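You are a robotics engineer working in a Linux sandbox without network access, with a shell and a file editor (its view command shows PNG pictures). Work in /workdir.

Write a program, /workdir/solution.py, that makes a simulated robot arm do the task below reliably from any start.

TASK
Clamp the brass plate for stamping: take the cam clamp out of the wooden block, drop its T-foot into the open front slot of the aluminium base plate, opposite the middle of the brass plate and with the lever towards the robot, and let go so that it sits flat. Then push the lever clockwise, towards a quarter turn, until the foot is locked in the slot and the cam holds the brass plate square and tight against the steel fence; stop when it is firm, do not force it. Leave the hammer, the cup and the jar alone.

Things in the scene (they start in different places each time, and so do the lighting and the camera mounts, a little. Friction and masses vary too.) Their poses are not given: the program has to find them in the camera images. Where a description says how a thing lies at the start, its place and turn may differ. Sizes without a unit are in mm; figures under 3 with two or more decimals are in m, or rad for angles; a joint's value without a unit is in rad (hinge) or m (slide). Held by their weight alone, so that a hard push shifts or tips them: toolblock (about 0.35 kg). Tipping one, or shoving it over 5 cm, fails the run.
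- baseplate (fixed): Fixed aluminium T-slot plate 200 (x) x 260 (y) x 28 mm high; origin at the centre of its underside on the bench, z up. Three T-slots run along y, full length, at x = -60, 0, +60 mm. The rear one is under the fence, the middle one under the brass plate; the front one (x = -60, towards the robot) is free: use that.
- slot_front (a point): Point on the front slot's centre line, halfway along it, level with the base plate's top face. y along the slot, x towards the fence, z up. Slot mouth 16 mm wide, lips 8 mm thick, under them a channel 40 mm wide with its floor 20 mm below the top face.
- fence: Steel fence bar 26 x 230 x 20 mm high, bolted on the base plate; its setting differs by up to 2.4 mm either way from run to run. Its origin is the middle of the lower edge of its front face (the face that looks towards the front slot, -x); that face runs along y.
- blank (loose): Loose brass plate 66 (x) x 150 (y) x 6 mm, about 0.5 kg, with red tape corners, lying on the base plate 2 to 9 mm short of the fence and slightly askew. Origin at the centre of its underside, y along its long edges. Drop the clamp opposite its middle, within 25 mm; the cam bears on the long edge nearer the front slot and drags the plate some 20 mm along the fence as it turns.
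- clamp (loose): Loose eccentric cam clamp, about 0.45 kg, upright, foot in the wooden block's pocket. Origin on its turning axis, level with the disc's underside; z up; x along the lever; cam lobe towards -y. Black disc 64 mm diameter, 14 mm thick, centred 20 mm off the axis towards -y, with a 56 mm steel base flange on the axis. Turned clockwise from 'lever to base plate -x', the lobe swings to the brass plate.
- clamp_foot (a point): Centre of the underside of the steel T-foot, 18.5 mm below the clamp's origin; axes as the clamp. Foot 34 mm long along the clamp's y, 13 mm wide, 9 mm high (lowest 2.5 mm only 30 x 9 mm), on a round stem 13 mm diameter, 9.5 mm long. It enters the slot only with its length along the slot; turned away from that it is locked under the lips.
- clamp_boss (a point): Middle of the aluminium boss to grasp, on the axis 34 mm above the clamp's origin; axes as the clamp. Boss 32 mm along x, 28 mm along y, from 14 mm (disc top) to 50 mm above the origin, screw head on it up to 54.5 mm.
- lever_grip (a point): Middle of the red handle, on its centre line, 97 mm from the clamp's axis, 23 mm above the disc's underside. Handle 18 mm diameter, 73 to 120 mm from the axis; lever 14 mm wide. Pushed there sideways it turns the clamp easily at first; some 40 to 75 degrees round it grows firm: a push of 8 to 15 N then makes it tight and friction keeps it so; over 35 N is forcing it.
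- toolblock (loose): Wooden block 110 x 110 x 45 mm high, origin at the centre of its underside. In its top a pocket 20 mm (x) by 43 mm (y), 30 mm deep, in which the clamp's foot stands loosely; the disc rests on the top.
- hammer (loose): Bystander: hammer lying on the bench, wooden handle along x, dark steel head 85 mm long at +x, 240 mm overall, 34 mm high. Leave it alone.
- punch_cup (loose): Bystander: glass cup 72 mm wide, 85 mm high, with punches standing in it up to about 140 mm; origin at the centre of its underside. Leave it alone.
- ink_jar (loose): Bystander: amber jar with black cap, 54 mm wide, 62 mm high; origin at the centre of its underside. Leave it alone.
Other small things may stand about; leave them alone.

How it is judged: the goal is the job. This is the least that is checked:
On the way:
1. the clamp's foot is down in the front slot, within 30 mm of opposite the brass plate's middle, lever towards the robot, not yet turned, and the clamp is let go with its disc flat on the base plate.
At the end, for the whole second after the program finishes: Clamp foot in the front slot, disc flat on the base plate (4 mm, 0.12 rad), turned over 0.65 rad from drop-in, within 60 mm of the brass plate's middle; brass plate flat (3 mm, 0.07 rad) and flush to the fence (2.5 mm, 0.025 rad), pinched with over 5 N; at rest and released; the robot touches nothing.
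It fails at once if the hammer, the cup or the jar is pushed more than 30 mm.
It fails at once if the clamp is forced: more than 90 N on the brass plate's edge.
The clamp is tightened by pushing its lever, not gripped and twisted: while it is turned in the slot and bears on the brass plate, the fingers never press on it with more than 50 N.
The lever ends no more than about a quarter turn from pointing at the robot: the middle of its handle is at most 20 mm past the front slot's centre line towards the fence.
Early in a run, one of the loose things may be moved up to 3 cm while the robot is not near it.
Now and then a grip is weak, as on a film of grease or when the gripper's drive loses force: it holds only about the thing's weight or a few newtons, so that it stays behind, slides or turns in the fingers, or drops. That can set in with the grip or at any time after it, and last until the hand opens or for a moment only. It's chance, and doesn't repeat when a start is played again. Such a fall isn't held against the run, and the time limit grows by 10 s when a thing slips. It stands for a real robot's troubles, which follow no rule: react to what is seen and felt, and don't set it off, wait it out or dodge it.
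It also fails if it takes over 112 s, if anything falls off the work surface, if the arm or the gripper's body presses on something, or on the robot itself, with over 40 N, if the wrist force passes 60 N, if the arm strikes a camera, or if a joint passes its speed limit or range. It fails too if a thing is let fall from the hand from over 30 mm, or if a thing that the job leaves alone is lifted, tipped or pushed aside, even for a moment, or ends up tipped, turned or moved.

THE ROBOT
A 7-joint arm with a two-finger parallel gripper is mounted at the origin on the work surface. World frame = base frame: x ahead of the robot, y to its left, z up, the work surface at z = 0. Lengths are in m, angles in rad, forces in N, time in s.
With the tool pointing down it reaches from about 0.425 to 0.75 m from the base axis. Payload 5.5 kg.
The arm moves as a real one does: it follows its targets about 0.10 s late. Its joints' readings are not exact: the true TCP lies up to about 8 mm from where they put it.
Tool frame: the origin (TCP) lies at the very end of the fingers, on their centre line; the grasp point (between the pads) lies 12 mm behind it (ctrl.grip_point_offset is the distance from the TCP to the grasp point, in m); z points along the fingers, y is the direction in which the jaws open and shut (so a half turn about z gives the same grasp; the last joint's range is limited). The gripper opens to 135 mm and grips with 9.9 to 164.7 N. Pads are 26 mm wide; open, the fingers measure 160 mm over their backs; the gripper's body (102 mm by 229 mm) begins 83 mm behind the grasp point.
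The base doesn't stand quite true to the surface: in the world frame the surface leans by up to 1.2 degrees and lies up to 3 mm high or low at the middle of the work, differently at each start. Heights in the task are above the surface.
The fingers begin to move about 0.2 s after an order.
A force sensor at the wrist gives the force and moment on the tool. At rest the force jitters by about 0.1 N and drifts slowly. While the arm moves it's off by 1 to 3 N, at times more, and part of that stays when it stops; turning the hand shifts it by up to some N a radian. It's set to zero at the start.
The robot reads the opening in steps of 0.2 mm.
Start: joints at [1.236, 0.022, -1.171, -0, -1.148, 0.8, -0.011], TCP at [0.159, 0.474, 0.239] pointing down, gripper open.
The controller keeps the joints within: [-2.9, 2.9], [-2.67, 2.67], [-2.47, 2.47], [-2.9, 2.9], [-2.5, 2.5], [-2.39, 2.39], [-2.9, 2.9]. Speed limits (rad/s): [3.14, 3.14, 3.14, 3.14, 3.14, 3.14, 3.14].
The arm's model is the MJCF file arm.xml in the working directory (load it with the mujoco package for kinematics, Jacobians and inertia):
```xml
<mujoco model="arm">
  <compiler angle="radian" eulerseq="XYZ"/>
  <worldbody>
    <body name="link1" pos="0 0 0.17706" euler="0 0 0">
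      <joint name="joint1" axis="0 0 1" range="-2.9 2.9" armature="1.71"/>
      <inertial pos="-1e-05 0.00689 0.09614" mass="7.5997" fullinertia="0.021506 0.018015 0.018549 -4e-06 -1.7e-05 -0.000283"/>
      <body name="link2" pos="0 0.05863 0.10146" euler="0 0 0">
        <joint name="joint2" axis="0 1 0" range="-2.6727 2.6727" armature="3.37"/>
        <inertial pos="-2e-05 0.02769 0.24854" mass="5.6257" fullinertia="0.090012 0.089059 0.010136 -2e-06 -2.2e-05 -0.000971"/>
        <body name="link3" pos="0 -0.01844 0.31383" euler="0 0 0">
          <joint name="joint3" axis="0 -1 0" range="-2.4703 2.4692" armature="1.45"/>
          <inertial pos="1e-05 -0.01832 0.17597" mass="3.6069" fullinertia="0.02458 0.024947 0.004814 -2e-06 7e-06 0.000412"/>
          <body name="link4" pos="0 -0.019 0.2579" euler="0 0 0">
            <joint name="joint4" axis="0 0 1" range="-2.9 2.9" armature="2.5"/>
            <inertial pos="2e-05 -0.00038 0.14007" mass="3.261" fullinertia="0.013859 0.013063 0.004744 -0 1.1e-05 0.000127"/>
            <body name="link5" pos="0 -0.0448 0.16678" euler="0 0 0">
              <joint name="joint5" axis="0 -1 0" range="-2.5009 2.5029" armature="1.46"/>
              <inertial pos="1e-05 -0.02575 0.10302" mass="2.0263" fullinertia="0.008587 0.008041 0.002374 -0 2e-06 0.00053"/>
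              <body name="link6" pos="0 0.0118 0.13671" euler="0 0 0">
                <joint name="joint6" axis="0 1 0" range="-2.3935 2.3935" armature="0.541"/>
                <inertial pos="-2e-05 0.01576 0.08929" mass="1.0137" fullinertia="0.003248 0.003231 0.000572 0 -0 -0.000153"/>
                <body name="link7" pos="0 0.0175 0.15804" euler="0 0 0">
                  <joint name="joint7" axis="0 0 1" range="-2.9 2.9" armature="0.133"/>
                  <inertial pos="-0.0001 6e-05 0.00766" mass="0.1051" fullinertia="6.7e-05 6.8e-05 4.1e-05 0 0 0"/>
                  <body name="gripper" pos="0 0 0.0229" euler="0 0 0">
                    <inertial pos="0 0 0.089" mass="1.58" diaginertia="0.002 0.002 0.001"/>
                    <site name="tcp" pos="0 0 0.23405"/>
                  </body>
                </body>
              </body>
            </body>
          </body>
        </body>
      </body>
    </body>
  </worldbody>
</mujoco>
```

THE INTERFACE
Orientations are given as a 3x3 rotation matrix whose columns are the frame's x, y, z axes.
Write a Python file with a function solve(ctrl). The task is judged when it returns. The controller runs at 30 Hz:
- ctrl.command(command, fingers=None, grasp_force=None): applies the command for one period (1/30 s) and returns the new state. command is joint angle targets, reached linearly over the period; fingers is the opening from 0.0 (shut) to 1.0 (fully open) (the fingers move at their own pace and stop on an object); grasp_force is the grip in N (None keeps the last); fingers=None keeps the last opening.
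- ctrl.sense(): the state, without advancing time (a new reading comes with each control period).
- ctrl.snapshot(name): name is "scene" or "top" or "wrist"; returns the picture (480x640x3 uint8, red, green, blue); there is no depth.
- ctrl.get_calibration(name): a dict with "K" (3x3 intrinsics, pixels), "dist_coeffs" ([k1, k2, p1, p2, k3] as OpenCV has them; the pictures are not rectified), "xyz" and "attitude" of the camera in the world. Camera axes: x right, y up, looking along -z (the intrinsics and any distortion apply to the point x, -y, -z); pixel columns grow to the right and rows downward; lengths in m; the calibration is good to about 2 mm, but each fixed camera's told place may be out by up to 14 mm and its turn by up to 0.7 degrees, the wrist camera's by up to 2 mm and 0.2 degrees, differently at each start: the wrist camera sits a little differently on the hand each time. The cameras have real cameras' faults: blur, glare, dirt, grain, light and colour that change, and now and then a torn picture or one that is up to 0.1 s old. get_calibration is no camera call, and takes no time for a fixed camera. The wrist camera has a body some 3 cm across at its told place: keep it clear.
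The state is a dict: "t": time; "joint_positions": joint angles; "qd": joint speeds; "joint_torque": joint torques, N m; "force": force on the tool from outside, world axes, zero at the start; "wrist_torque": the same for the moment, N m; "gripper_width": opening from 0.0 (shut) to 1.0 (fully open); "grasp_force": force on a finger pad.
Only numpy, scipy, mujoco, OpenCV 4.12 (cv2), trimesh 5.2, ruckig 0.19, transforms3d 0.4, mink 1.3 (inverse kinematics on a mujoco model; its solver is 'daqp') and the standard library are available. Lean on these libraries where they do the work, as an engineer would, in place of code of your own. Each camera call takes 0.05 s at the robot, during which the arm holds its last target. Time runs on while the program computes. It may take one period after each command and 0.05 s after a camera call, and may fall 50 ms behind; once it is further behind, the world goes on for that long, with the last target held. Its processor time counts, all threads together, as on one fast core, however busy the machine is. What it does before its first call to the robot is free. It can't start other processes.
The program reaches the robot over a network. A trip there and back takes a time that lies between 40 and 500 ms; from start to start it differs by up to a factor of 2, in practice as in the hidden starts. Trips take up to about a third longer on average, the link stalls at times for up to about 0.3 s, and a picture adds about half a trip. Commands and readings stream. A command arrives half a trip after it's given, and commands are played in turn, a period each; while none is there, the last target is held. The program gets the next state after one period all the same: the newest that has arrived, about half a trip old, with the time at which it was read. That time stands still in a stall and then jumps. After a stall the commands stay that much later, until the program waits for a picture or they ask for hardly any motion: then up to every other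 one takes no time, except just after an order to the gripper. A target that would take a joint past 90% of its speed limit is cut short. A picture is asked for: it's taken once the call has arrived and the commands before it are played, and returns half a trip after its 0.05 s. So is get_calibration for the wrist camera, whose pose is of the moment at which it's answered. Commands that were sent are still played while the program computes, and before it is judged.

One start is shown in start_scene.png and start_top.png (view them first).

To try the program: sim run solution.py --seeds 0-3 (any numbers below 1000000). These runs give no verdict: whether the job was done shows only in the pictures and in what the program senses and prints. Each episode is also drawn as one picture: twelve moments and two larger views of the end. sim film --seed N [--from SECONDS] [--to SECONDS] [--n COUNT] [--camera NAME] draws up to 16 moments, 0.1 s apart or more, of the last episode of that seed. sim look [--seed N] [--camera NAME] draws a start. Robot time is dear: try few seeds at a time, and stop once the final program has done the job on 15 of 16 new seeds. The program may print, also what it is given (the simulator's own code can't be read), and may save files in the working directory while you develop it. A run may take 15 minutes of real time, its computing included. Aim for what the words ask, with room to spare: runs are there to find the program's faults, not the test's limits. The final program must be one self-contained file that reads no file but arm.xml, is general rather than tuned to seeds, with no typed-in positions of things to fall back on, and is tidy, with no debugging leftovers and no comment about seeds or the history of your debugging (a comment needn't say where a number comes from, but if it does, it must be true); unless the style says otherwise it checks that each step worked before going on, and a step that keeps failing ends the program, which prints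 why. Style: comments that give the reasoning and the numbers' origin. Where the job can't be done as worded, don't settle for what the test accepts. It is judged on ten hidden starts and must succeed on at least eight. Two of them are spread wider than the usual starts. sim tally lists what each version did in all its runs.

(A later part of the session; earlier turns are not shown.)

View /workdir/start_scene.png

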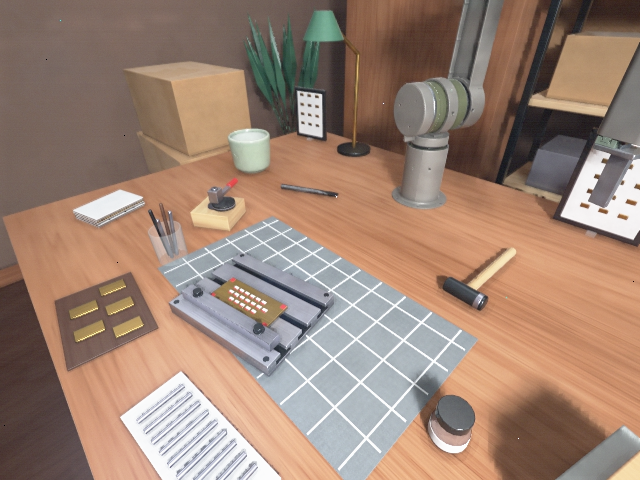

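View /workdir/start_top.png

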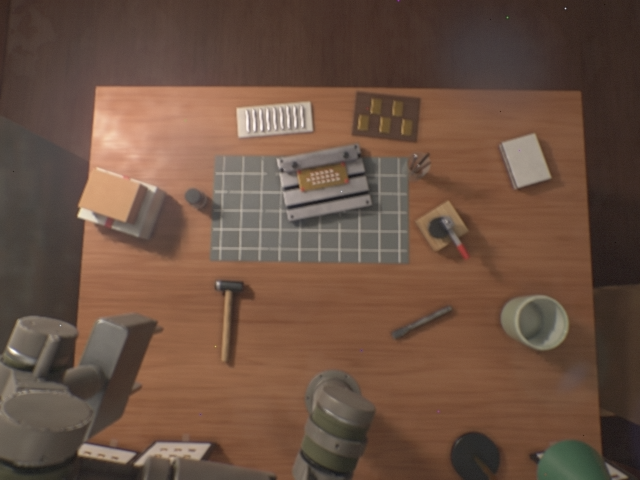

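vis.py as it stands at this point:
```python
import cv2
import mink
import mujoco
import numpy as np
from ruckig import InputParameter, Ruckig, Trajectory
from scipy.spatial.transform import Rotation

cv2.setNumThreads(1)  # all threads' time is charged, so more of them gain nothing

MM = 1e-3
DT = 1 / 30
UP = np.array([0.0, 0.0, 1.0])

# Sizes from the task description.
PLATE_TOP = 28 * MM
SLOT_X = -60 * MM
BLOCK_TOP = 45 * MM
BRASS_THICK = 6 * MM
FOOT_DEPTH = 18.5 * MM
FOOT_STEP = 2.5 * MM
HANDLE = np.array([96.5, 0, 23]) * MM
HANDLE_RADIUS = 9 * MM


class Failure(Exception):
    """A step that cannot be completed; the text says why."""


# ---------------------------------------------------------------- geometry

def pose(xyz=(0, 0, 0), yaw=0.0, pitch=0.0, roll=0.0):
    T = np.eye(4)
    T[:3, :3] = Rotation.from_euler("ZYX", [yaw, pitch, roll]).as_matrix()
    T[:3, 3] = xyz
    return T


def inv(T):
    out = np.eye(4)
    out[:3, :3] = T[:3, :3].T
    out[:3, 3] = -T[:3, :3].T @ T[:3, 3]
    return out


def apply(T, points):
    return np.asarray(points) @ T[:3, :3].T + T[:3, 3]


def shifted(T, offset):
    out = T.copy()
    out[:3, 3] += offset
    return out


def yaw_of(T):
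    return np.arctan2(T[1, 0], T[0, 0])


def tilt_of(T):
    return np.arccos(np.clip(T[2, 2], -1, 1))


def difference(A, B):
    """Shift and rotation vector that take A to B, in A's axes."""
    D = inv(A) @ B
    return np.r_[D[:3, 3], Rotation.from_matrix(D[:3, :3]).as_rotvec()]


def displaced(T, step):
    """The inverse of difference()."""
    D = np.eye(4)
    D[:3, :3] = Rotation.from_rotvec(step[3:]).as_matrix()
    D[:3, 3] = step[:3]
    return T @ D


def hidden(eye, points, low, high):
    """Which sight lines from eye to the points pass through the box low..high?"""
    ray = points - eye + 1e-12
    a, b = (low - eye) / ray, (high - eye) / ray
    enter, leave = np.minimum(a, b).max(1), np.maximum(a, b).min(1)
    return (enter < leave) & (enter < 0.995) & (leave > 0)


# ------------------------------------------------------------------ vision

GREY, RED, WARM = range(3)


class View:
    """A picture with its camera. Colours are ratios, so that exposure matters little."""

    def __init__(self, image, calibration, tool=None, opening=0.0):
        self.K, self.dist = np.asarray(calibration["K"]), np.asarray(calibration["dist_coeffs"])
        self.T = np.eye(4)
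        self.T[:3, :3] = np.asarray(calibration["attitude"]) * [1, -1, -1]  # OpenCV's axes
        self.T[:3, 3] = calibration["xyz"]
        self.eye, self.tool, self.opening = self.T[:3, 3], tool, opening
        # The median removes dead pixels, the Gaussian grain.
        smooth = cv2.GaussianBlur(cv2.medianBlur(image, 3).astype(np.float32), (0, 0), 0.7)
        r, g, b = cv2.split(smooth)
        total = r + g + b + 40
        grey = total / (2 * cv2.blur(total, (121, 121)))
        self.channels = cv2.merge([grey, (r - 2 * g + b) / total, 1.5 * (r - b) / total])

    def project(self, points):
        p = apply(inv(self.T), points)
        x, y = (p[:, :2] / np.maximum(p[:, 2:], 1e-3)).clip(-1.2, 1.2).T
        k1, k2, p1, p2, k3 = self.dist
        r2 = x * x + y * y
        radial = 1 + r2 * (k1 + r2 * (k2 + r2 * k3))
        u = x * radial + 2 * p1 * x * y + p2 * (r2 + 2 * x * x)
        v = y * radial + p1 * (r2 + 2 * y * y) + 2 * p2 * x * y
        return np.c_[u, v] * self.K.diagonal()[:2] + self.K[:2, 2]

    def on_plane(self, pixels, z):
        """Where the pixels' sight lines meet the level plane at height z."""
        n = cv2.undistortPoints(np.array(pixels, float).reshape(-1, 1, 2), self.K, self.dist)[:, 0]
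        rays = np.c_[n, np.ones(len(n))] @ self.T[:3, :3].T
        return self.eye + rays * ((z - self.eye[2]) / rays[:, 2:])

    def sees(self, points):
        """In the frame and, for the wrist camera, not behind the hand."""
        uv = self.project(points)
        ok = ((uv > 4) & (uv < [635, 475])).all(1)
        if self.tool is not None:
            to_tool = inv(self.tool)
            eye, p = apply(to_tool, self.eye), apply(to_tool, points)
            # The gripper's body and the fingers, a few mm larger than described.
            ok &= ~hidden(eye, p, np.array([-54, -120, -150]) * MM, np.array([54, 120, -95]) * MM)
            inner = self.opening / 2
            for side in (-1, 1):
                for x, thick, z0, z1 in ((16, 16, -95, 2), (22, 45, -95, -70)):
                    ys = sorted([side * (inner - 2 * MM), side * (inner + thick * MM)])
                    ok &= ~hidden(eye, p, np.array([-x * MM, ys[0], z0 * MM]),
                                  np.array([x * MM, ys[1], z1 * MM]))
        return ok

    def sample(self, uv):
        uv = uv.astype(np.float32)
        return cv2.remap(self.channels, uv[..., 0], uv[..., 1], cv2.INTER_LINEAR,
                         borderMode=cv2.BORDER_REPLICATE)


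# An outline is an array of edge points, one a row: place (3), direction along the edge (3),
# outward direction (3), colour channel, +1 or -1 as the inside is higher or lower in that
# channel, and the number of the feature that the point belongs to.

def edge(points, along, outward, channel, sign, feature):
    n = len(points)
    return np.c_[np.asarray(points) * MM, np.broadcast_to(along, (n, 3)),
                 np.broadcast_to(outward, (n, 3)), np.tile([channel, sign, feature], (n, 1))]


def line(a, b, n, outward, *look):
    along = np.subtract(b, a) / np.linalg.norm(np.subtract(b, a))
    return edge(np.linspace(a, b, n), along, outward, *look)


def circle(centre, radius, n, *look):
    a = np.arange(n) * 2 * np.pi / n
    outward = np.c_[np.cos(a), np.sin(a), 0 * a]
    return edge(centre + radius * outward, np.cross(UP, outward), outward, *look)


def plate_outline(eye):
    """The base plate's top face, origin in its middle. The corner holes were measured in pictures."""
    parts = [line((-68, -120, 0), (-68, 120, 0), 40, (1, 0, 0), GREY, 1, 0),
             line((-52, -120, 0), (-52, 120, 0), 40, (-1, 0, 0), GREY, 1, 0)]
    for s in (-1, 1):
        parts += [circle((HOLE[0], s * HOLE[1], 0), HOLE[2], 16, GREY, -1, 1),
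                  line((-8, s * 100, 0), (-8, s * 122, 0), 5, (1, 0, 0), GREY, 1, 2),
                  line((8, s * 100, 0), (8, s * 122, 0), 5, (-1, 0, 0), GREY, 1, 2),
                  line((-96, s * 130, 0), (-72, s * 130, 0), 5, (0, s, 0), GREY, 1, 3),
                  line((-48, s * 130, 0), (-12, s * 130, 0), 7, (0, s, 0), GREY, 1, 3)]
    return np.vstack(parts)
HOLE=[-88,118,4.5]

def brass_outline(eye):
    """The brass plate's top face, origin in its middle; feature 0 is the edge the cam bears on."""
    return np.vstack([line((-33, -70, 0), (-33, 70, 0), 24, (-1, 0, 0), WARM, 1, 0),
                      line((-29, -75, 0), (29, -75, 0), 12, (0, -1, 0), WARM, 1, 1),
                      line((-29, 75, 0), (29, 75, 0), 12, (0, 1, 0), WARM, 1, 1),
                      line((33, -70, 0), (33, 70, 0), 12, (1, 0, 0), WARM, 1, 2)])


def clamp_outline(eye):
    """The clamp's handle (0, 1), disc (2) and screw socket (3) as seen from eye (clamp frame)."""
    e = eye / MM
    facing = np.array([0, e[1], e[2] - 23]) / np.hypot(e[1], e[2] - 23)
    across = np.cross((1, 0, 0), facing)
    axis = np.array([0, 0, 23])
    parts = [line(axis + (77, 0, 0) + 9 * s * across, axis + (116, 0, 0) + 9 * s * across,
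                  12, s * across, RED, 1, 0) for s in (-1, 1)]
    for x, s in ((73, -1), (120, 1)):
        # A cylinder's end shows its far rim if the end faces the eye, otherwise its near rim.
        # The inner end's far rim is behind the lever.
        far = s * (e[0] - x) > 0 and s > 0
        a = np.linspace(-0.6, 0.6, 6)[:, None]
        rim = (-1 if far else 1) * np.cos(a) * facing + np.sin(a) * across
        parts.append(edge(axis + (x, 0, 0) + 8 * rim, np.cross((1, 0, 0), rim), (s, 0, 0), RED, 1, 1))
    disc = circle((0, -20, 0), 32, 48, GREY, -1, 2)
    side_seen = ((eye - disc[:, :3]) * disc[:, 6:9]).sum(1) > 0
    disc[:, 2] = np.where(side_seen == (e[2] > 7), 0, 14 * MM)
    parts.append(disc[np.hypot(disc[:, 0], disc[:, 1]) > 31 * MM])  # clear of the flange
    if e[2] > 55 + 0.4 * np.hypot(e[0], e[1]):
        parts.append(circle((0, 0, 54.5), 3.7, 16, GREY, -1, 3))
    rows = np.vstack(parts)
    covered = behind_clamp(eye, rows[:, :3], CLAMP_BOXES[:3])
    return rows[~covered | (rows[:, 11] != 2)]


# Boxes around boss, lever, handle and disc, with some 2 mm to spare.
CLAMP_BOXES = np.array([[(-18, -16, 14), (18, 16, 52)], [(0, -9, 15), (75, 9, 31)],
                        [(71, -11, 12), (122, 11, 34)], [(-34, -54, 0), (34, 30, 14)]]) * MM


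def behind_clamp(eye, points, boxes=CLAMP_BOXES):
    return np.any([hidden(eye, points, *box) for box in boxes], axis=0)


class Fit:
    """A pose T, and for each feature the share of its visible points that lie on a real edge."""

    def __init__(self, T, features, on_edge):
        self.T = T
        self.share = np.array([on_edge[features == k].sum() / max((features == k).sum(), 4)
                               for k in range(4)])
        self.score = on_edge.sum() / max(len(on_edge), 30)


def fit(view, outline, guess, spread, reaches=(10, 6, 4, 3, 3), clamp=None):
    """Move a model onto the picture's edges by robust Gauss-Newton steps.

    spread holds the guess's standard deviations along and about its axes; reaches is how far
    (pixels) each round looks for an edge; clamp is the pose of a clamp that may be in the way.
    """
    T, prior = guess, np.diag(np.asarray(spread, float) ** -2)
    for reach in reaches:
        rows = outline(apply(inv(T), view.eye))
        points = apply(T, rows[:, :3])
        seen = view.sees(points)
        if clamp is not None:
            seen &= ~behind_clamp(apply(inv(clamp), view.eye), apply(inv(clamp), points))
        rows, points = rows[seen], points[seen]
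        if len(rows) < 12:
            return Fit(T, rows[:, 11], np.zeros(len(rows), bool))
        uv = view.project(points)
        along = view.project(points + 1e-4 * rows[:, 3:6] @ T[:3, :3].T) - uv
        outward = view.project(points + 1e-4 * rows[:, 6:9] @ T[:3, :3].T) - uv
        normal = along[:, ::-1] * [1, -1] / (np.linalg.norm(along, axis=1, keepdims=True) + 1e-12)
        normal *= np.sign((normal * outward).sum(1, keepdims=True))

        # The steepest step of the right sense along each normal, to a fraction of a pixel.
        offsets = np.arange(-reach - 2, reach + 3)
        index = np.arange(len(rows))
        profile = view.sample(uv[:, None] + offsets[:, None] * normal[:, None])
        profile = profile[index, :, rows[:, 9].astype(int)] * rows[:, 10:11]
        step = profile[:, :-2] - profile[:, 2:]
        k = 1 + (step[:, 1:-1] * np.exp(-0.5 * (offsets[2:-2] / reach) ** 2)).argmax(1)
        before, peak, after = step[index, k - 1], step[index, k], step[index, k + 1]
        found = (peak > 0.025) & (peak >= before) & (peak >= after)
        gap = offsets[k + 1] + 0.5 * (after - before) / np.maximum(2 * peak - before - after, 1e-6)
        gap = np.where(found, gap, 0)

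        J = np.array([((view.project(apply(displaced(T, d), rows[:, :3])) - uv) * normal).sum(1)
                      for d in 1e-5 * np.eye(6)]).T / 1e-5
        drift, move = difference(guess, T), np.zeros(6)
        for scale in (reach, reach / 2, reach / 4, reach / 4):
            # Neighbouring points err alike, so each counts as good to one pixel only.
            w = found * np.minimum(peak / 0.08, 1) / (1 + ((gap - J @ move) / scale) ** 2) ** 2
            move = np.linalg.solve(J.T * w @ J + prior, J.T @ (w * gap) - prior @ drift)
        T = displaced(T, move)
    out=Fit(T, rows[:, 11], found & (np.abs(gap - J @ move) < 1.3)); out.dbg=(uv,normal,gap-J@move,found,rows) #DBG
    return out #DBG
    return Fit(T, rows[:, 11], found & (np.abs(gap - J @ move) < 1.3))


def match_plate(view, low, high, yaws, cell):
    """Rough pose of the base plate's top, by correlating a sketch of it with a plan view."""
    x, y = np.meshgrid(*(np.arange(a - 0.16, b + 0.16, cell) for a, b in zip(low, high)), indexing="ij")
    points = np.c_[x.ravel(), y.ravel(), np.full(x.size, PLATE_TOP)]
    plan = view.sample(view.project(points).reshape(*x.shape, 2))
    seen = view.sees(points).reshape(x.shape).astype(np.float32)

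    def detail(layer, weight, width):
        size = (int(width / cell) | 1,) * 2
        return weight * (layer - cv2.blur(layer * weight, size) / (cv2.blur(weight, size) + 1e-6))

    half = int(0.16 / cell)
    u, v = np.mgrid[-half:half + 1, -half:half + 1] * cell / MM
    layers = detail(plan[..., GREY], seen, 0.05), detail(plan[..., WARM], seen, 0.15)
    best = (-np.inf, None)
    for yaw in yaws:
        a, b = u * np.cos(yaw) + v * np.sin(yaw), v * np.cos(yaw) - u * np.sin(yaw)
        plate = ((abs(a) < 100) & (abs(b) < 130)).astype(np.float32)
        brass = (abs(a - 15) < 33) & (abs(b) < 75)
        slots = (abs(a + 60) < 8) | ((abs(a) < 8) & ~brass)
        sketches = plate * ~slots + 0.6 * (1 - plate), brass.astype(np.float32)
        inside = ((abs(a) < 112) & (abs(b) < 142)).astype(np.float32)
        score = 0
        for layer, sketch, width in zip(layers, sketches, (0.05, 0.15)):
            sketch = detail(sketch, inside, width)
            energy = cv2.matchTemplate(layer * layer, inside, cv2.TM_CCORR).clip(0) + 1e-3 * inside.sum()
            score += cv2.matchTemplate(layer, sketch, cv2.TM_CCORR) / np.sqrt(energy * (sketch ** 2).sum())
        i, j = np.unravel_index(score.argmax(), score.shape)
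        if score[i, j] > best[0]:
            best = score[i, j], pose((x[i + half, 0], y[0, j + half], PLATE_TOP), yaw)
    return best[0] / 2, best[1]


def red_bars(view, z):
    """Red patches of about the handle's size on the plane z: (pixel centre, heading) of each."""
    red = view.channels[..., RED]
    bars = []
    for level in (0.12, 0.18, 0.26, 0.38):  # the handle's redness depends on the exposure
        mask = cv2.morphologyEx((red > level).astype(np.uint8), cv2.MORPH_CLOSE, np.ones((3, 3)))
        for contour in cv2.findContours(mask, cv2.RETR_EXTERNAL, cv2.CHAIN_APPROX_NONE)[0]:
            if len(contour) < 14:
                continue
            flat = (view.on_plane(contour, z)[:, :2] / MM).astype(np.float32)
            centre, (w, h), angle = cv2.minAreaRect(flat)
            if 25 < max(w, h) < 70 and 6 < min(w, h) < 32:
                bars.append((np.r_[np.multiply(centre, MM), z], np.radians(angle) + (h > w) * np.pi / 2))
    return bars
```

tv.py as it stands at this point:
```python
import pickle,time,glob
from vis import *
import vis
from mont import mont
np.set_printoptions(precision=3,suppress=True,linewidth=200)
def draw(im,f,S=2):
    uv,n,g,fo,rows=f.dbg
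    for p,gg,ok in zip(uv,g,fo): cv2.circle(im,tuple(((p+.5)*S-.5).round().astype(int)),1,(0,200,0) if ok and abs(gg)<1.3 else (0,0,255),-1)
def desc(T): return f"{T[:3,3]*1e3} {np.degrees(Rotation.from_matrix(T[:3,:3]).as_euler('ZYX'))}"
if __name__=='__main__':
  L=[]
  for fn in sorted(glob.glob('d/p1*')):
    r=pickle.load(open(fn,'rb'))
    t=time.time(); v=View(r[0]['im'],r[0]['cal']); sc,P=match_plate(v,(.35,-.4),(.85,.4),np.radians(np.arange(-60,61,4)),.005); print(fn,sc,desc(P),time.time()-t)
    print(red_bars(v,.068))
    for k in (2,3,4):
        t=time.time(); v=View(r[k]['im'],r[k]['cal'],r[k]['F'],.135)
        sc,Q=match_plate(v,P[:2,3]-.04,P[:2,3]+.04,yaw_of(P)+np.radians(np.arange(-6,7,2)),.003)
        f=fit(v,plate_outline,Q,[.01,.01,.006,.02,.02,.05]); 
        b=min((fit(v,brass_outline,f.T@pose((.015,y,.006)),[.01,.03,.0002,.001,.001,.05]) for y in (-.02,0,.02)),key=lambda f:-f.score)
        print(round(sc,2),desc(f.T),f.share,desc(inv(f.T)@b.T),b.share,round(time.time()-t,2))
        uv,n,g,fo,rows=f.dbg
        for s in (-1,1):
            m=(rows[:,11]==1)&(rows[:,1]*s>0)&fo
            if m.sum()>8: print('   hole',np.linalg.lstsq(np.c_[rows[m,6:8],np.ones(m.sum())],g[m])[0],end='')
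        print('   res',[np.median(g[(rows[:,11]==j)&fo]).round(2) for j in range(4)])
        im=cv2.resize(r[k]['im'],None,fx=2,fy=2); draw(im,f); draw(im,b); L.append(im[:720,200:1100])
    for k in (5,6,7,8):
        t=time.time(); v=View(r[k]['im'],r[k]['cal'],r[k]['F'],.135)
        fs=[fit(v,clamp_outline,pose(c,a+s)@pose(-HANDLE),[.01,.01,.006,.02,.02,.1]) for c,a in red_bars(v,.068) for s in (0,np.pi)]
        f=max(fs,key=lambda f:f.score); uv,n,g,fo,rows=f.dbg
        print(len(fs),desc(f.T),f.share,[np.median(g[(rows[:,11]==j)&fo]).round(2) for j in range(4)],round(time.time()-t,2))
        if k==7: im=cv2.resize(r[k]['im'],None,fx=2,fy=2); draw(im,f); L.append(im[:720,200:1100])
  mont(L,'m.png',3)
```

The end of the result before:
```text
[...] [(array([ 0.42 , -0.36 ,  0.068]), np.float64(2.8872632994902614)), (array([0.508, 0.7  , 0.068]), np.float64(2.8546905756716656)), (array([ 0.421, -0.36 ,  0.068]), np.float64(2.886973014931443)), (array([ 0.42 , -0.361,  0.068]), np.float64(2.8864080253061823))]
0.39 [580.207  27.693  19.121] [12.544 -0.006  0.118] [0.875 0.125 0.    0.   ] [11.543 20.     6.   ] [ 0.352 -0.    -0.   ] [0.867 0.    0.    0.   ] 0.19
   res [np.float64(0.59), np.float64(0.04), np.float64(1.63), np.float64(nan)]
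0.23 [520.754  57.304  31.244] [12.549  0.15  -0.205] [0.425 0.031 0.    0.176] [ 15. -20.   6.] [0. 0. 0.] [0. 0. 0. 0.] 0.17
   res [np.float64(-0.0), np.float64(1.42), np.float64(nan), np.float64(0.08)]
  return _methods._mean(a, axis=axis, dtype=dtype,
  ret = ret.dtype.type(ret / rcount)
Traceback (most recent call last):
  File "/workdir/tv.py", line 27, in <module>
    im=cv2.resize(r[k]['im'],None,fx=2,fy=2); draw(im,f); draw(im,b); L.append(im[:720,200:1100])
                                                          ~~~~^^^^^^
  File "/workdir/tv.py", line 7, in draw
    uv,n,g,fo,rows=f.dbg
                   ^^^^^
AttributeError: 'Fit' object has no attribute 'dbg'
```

```bash
cd /workdir; cat > t2.py <<'E'
from tv import *
L=[]
for fn in sorted(glob.glob('d/p1*')):
    r=pickle.load(open(fn,'rb'))
    v=View(r[0]['im'],r[0]['cal']); sc,P=match_plate(v,(.35,-.4),(.85,.4),np.radians(np.arange(-60,61,4)),.005); print(fn,sc,desc(P))
    for k in (0,2,4):
      v=View(r[k]['im'],r[k]['cal'],r[k].get('F'),.135)
      u,w=np.mgrid[-150:150:.5,-160:160:.5]*MM
      pts=apply(P,np.c_[u.ravel(),w.ravel(),0*u.ravel()]); uv=v.project(pts).reshape(*u.shape,2).astype(np.float32)
      im=cv2.remap(r[k]['im'],uv[...,0],uv[...,1],cv2.INTER_LINEAR); im[~v.sees(pts).reshape(u.shape),2]=255
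      cv2.rectangle(im,(60,100),(580,500),(0,255,0)); cv2.line(im,(0,180),(640,180),(0,255,0)); L.append(im)
mont(L,'m.png')
E
python t2.py
```

View /workdir/m.png

```text
d/p1_5545.pkl 0.72084916 [560.  45.  28.] [12.  0.  0.]
d/p1_5720.pkl 0.6374491 [565.  65.  28.] [-16.   0.   0.]
d/p1_6982.pkl 0.7278553 [675.  30.  28.] [-12.   0.   0.]
```

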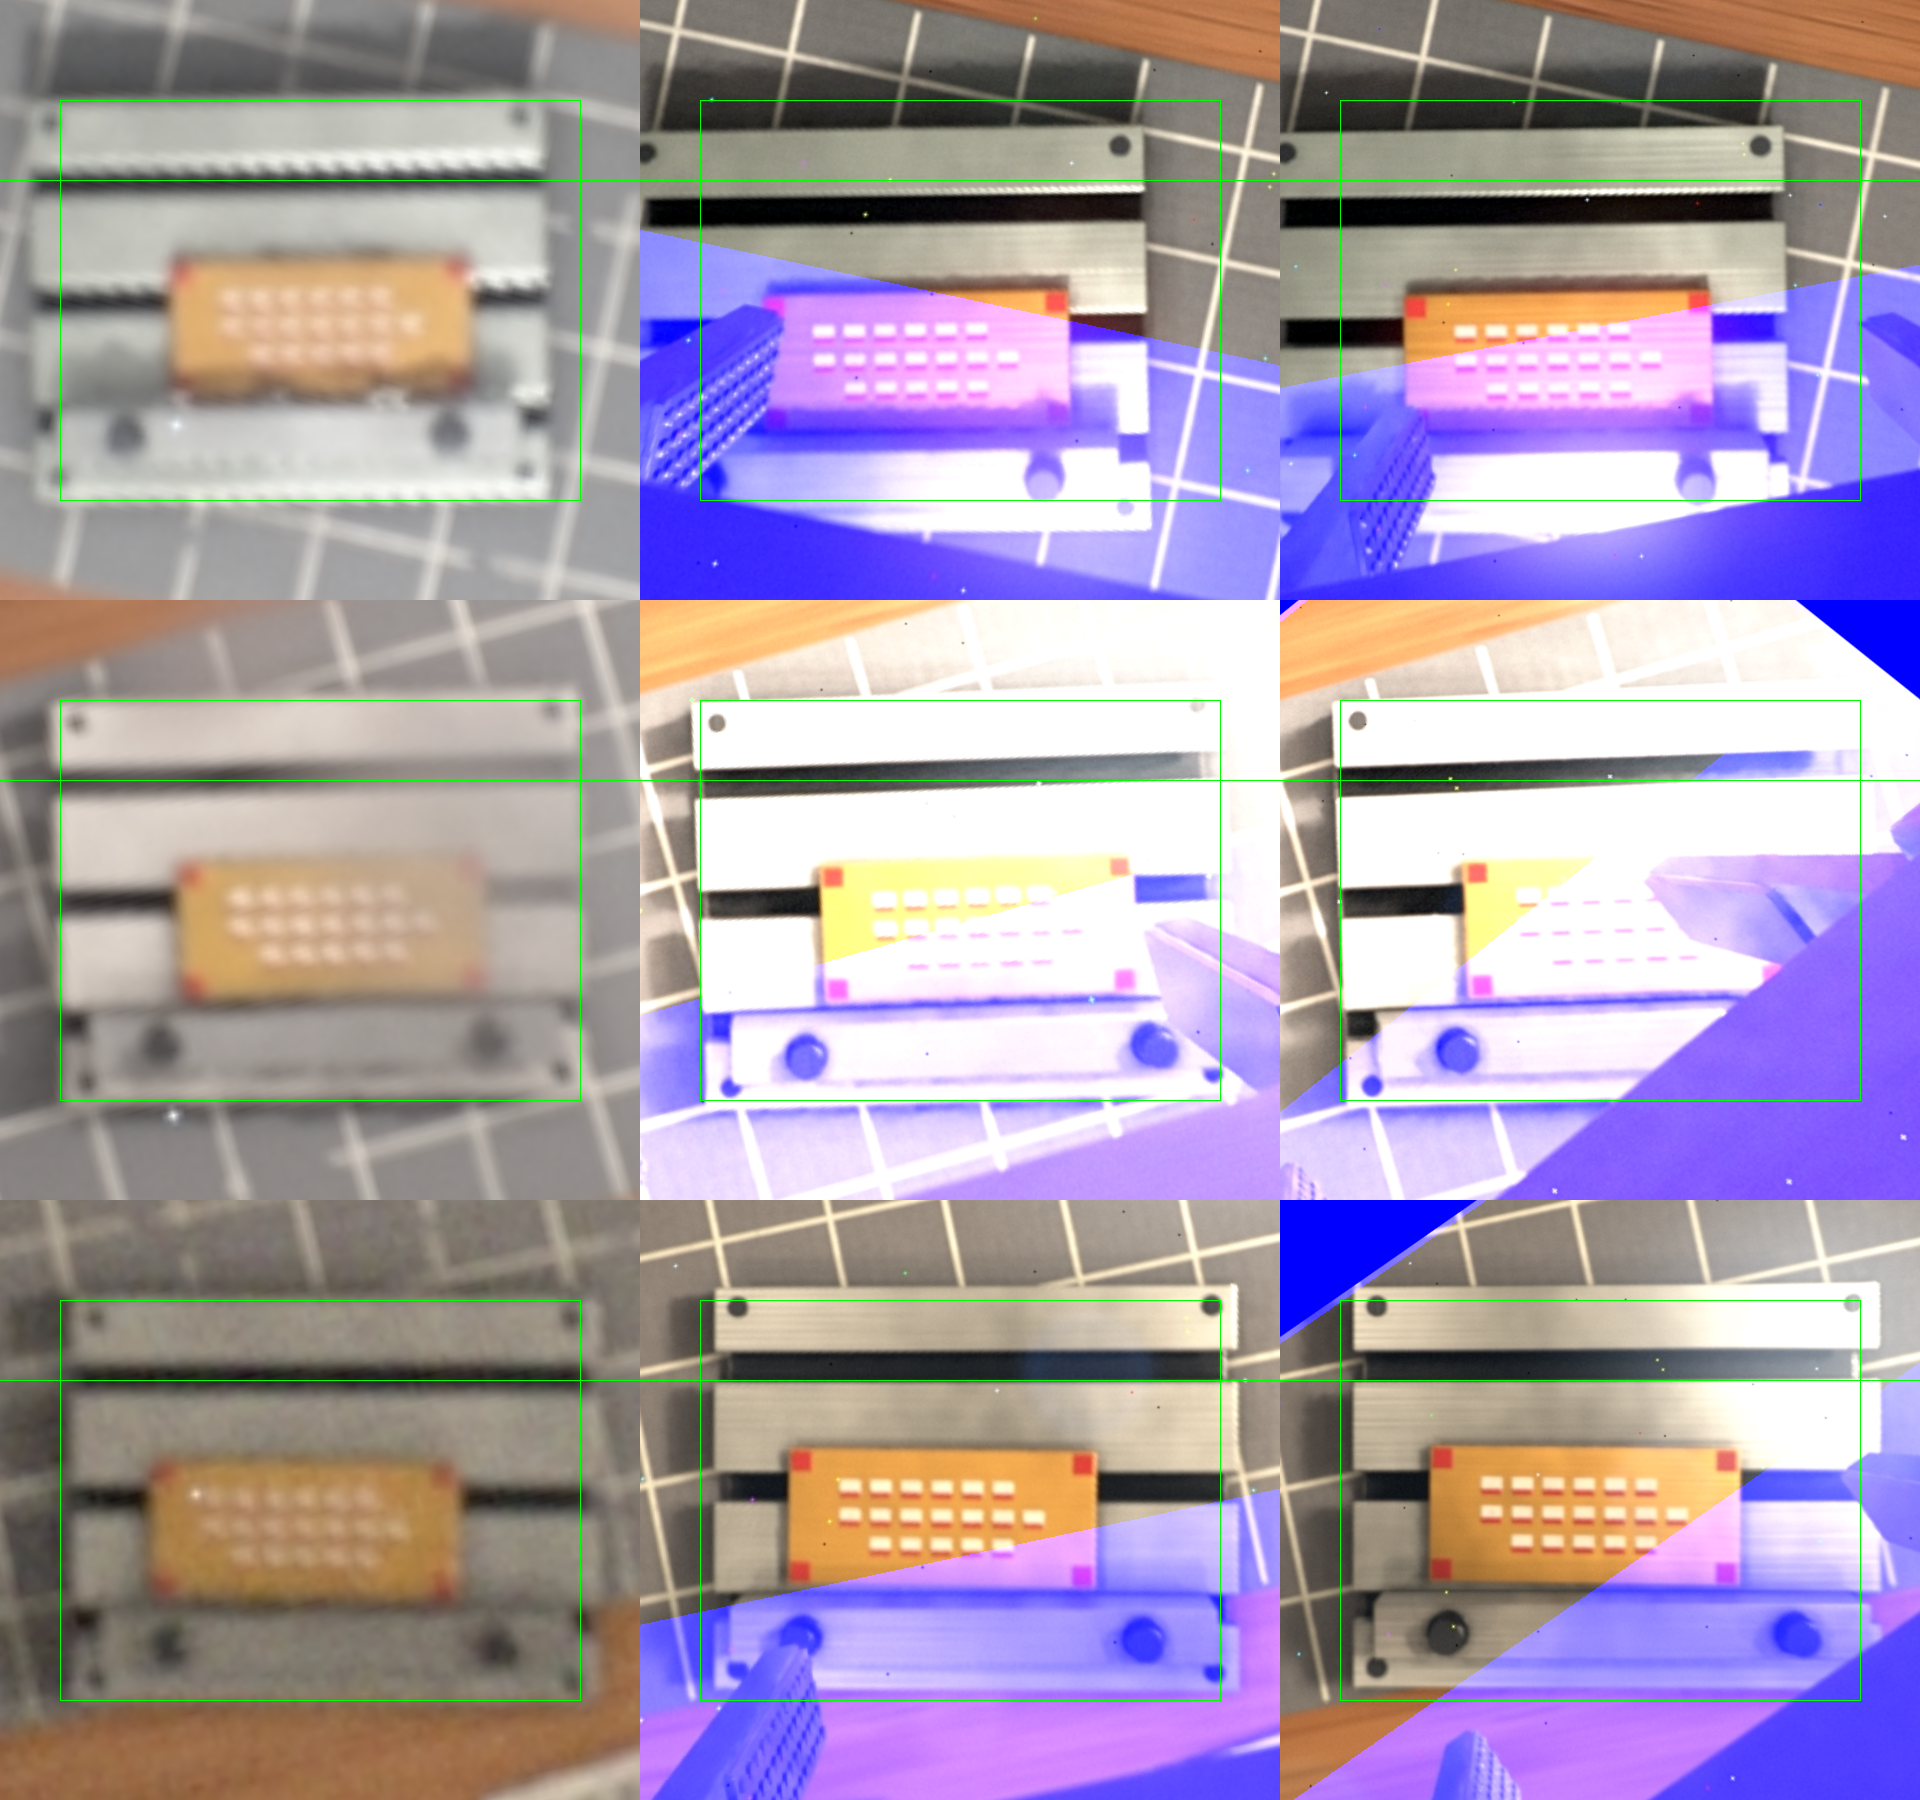

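```bash
cd /workdir; python - <<'E'
s=open('vis.py').read()
s=s.replace("np.array([-54, -120, -150]) * MM, np.array([54, 120, -95]) * MM","np.array([-26, -120, -150]) * MM, np.array([26, 120, -95]) * MM")
s=s.replace("((16, 16, -95, 2), (22, 45, -95, -70))","((15, 16, -95, 2), (19, 30, -95, -50), (26, 90, -95, -85))")
s=s.replace("120, 0), 40,","120, 0), 24,").replace("HOLE[2], 16","HOLE[2], 24")
s=s.replace("return Fit(T, rows[:, 11], np.zeros(len(rows), bool))","return Fit(T, rows[:, 11], np.zeros(len(rows), bool))")
open('vis.py','w').write(s)
s=open('tv.py').read()
s=s.replace("f=fit(v,plate_outline,Q,[.01,.01,.006,.02,.02,.05]); ","f=max((fit(v,plate_outline,Q@pose((0,y,0)),[.01,.01,.006,.02,.02,.05]) for y in np.arange(-.03,.031,.0075)),key=lambda f:f.score); ")
open('tv.py','w').write(s)
E
python -W ignore tv.py | sed 's/np.float64//g'
```

View /workdir/m.png

```text
d/p1_5545.pkl 0.72084916 [560.  45.  28.] [12.  0.  0.] 0.0694112777709961
[(array([ 0.42 , -0.36 ,  0.068]), (2.8872632994902614)), (array([0.508, 0.7  , 0.068]), (2.8546905756716656)), (array([ 0.421, -0.36 ,  0.068]), (2.886973014931443)), (array([ 0.42 , -0.361,  0.068]), (2.8864080253061823))]
0.66 [580.641  11.174  33.107] [12.779 -0.668  0.794] [0.521 0.75  0.467 0.583] [11.625 18.123  6.001] [ 0.729 -0.     0.   ] [0.958 0.667 0.083 0.   ] 0.27
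   hole [-0.628  0.571  0.39 ]   hole [-1.368  0.383  0.492]   res [(0.02), (0.17), (1.01), (-0.01)]
0.44 [578.751  11.301  34.315] [12.973 -0.699  1.376] [0.344 0.667 0.5   0.611] [ 9.997 18.124  5.999] [ 1.101 -0.    -0.   ] [0.875 0.571 0.    0.   ] 0.25
   hole [-0.65   0.393  0.526]   hole [-1.297  0.473  0.74 ]   res [(1.92), (0.21), (0.19), (-0.25)]
0.66 [581.533  11.122  30.598] [12.653 -0.295 -0.568] [0.5   0.396 0.6   0.542] [11.444 17.103  5.984] [ 0.466 -0.     0.   ] [0.875 0.667 0.    0.   ] 0.25
   hole [-1.701  0.801  0.61 ]   hole [-2.427  0.528  0.577]   res [(0.2), (0.55), (0.71), (-0.12)]
6 [ 531.529 -410.982   46.323] [164.983  -0.288   0.507] [0.917 1.    0.815 0.938] [(-0.47), (-0.15), (0.04), (-0.09)] 0.07
6 [ 531.015 -410.592   46.831] [164.822  -0.288   0.514] [0.5   0.917 0.741 1.   ] [(-0.18), (-0.15), (0.06), (0.06)] 0.05
6 [ 531.523 -410.209   46.484] [164.844  -0.393   0.52 ] [0.5   0.833 0.704 1.   ] [(-0.09), (-0.26), (-0.04), (0.07)] 0.05
12 [ 530.785 -407.948   46.516] [164.93   -0.494   0.154] [0.667 0.75  0.75  1.   ] [(-0.14), (-0.41), (0.07), (0.03)] 0.11
d/p1_5720.pkl 0.6374491 [565.  65.  28.] [-16.   0.   0.] 0.06656455993652344
[(array([ 0.437, -0.269,  0.068]), (0.9575865081522027)), (array([ 0.438, -0.268,  0.068]), (1.007529633601813)), (array([ 0.437, -0.266,  0.068]), (0.9009470638786701))]
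0.6 [561.588  65.003  33.922] [-14.522   0.307   0.166] [0.604 0.583 0.667 0.5  ] [13.062  4.913  6.008] [ 0.034 -0.     0.001] [0.875 0.667 0.167 0.   ] 0.23
   hole [-0.446  0.018 -0.419]   res [(0.85), (-0.4), (0.12), (-0.07)]
0.57 [559.219  66.775  35.84 ] [-13.915   0.309  -0.351] [0.479 0.812 0.5   0.632] [12.323  3.481  6.   ] [ 0.226 -0.     0.   ] [1.    0.833 0.    0.   ] 0.24
   hole [-0.294  0.12  -0.268]   hole [ 0.009 -0.369 -0.886]   res [(0.1), (-0.46), (0.27), (0.06)]
0.52 [561.309  64.396  33.342] [-14.551   0.165  -0.712] [0.479 0.458 0.5   0.706] [14.92   4.46   6.018] [ 0.092 -0.002 -0.   ] [0.714 0.917 1.    0.   ] 0.24
   hole [-0.16  -0.041 -0.191]   res [(0.87), (-0.24), (-0.0), (-0.06)]
4 [ 496.325 -188.681   44.435] [-125.238    0.427   -0.059] [0.833 0.667 0.931 0.688] [(-0.7), (-0.39), (0.1), (-0.57)] 0.05
4 [ 495.606 -188.69    44.232] [-125.582   -0.263    0.34 ] [0.5   0.5   0.815 1.   ] [(-0.09), (-0.32), (0.04), (-0.47)] 0.04
4 [ 383.105 -347.359   37.519] [55.306  0.392  0.023] [0.792 1.    0.    0.   ] [(-0.54), (-0.0), (nan), (nan)] 0.04
4 [ 493.168 -188.342   45.005] [-125.688    0.485    0.094] [0.5   0.667 0.926 0.562] [(-0.3), (-0.51), (0.07), (-0.63)] 0.06
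d/p1_6982.pkl 0.7278553 [675.  30.  28.] [-12.   0.   0.] 0.07693719863891602
[(array([ 0.363, -0.299,  0.068]), (3.1206182626346015)), (array([ 0.36 , -0.3  ,  0.068]), (3.1192078525212956))]
0.72 [669.407  39.239  30.994] [-11.876  -0.329   0.267] [0.958 0.562 0.8   0.958] [ 12.819 -16.372   6.016] [-0.748 -0.001 -0.001] [1.    0.417 0.5   0.   ] 0.22
   hole [-1.702 -0.392  0.477]   hole [-1.847 -0.853  0.349]   res [(0.19), (-0.09), (0.51), (0.01)]
0.67 [668.53   38.644  30.661] [-11.999  -0.308   0.625] [0.896 0.5   0.95  0.944] [ 12.209 -15.515   6.006] [-0.644  0.     0.   ] [0.917 0.625 0.    0.   ] 0.22
   hole [-1.704 -0.636  0.583]   hole [-2.293 -0.653  0.496]   res [(0.15), (-0.07), (0.32), (-0.05)]
0.69 [668.98   38.507  31.434] [-11.8   -0.03   0.73] [0.958 0.312 1.    0.9  ] [ 13.104 -16.076   6.038] [-0.803 -0.001  0.002] [1.    0.542 0.833 0.   ] 0.25
   hole [-2.19  -0.315  0.73 ]   hole [-2.25  -1.598 -0.619]   res [(0.2), (-0.14), (0.32), (0.16)]
6 [ 459.395 -303.462   41.261] [179.968   0.737  -0.032] [1.    0.917 0.897 1.   ] [(-0.23), (-0.19), (-0.08), (-0.21)] 0.07
6 [ 458.994 -303.082   41.243] [-179.888    0.896   -0.216] [0.833 0.917 0.852 1.   ] [(-0.27), (-0.4), (0.04), (-0.06)] 0.06
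6 [ 458.445 -302.971   40.193] [179.969   0.929  -0.054] [0.542 0.917 0.852 1.   ] [(-0.11), (-0.47), (-0.02), (0.03)] 0.05
6 [ 457.624 -301.531   41.459] [-179.84     0.731   -0.346] [0.875 1.    0.815 1.   ] [(-0.29), (-0.34), (0.09), (0.1)] 0.07
```

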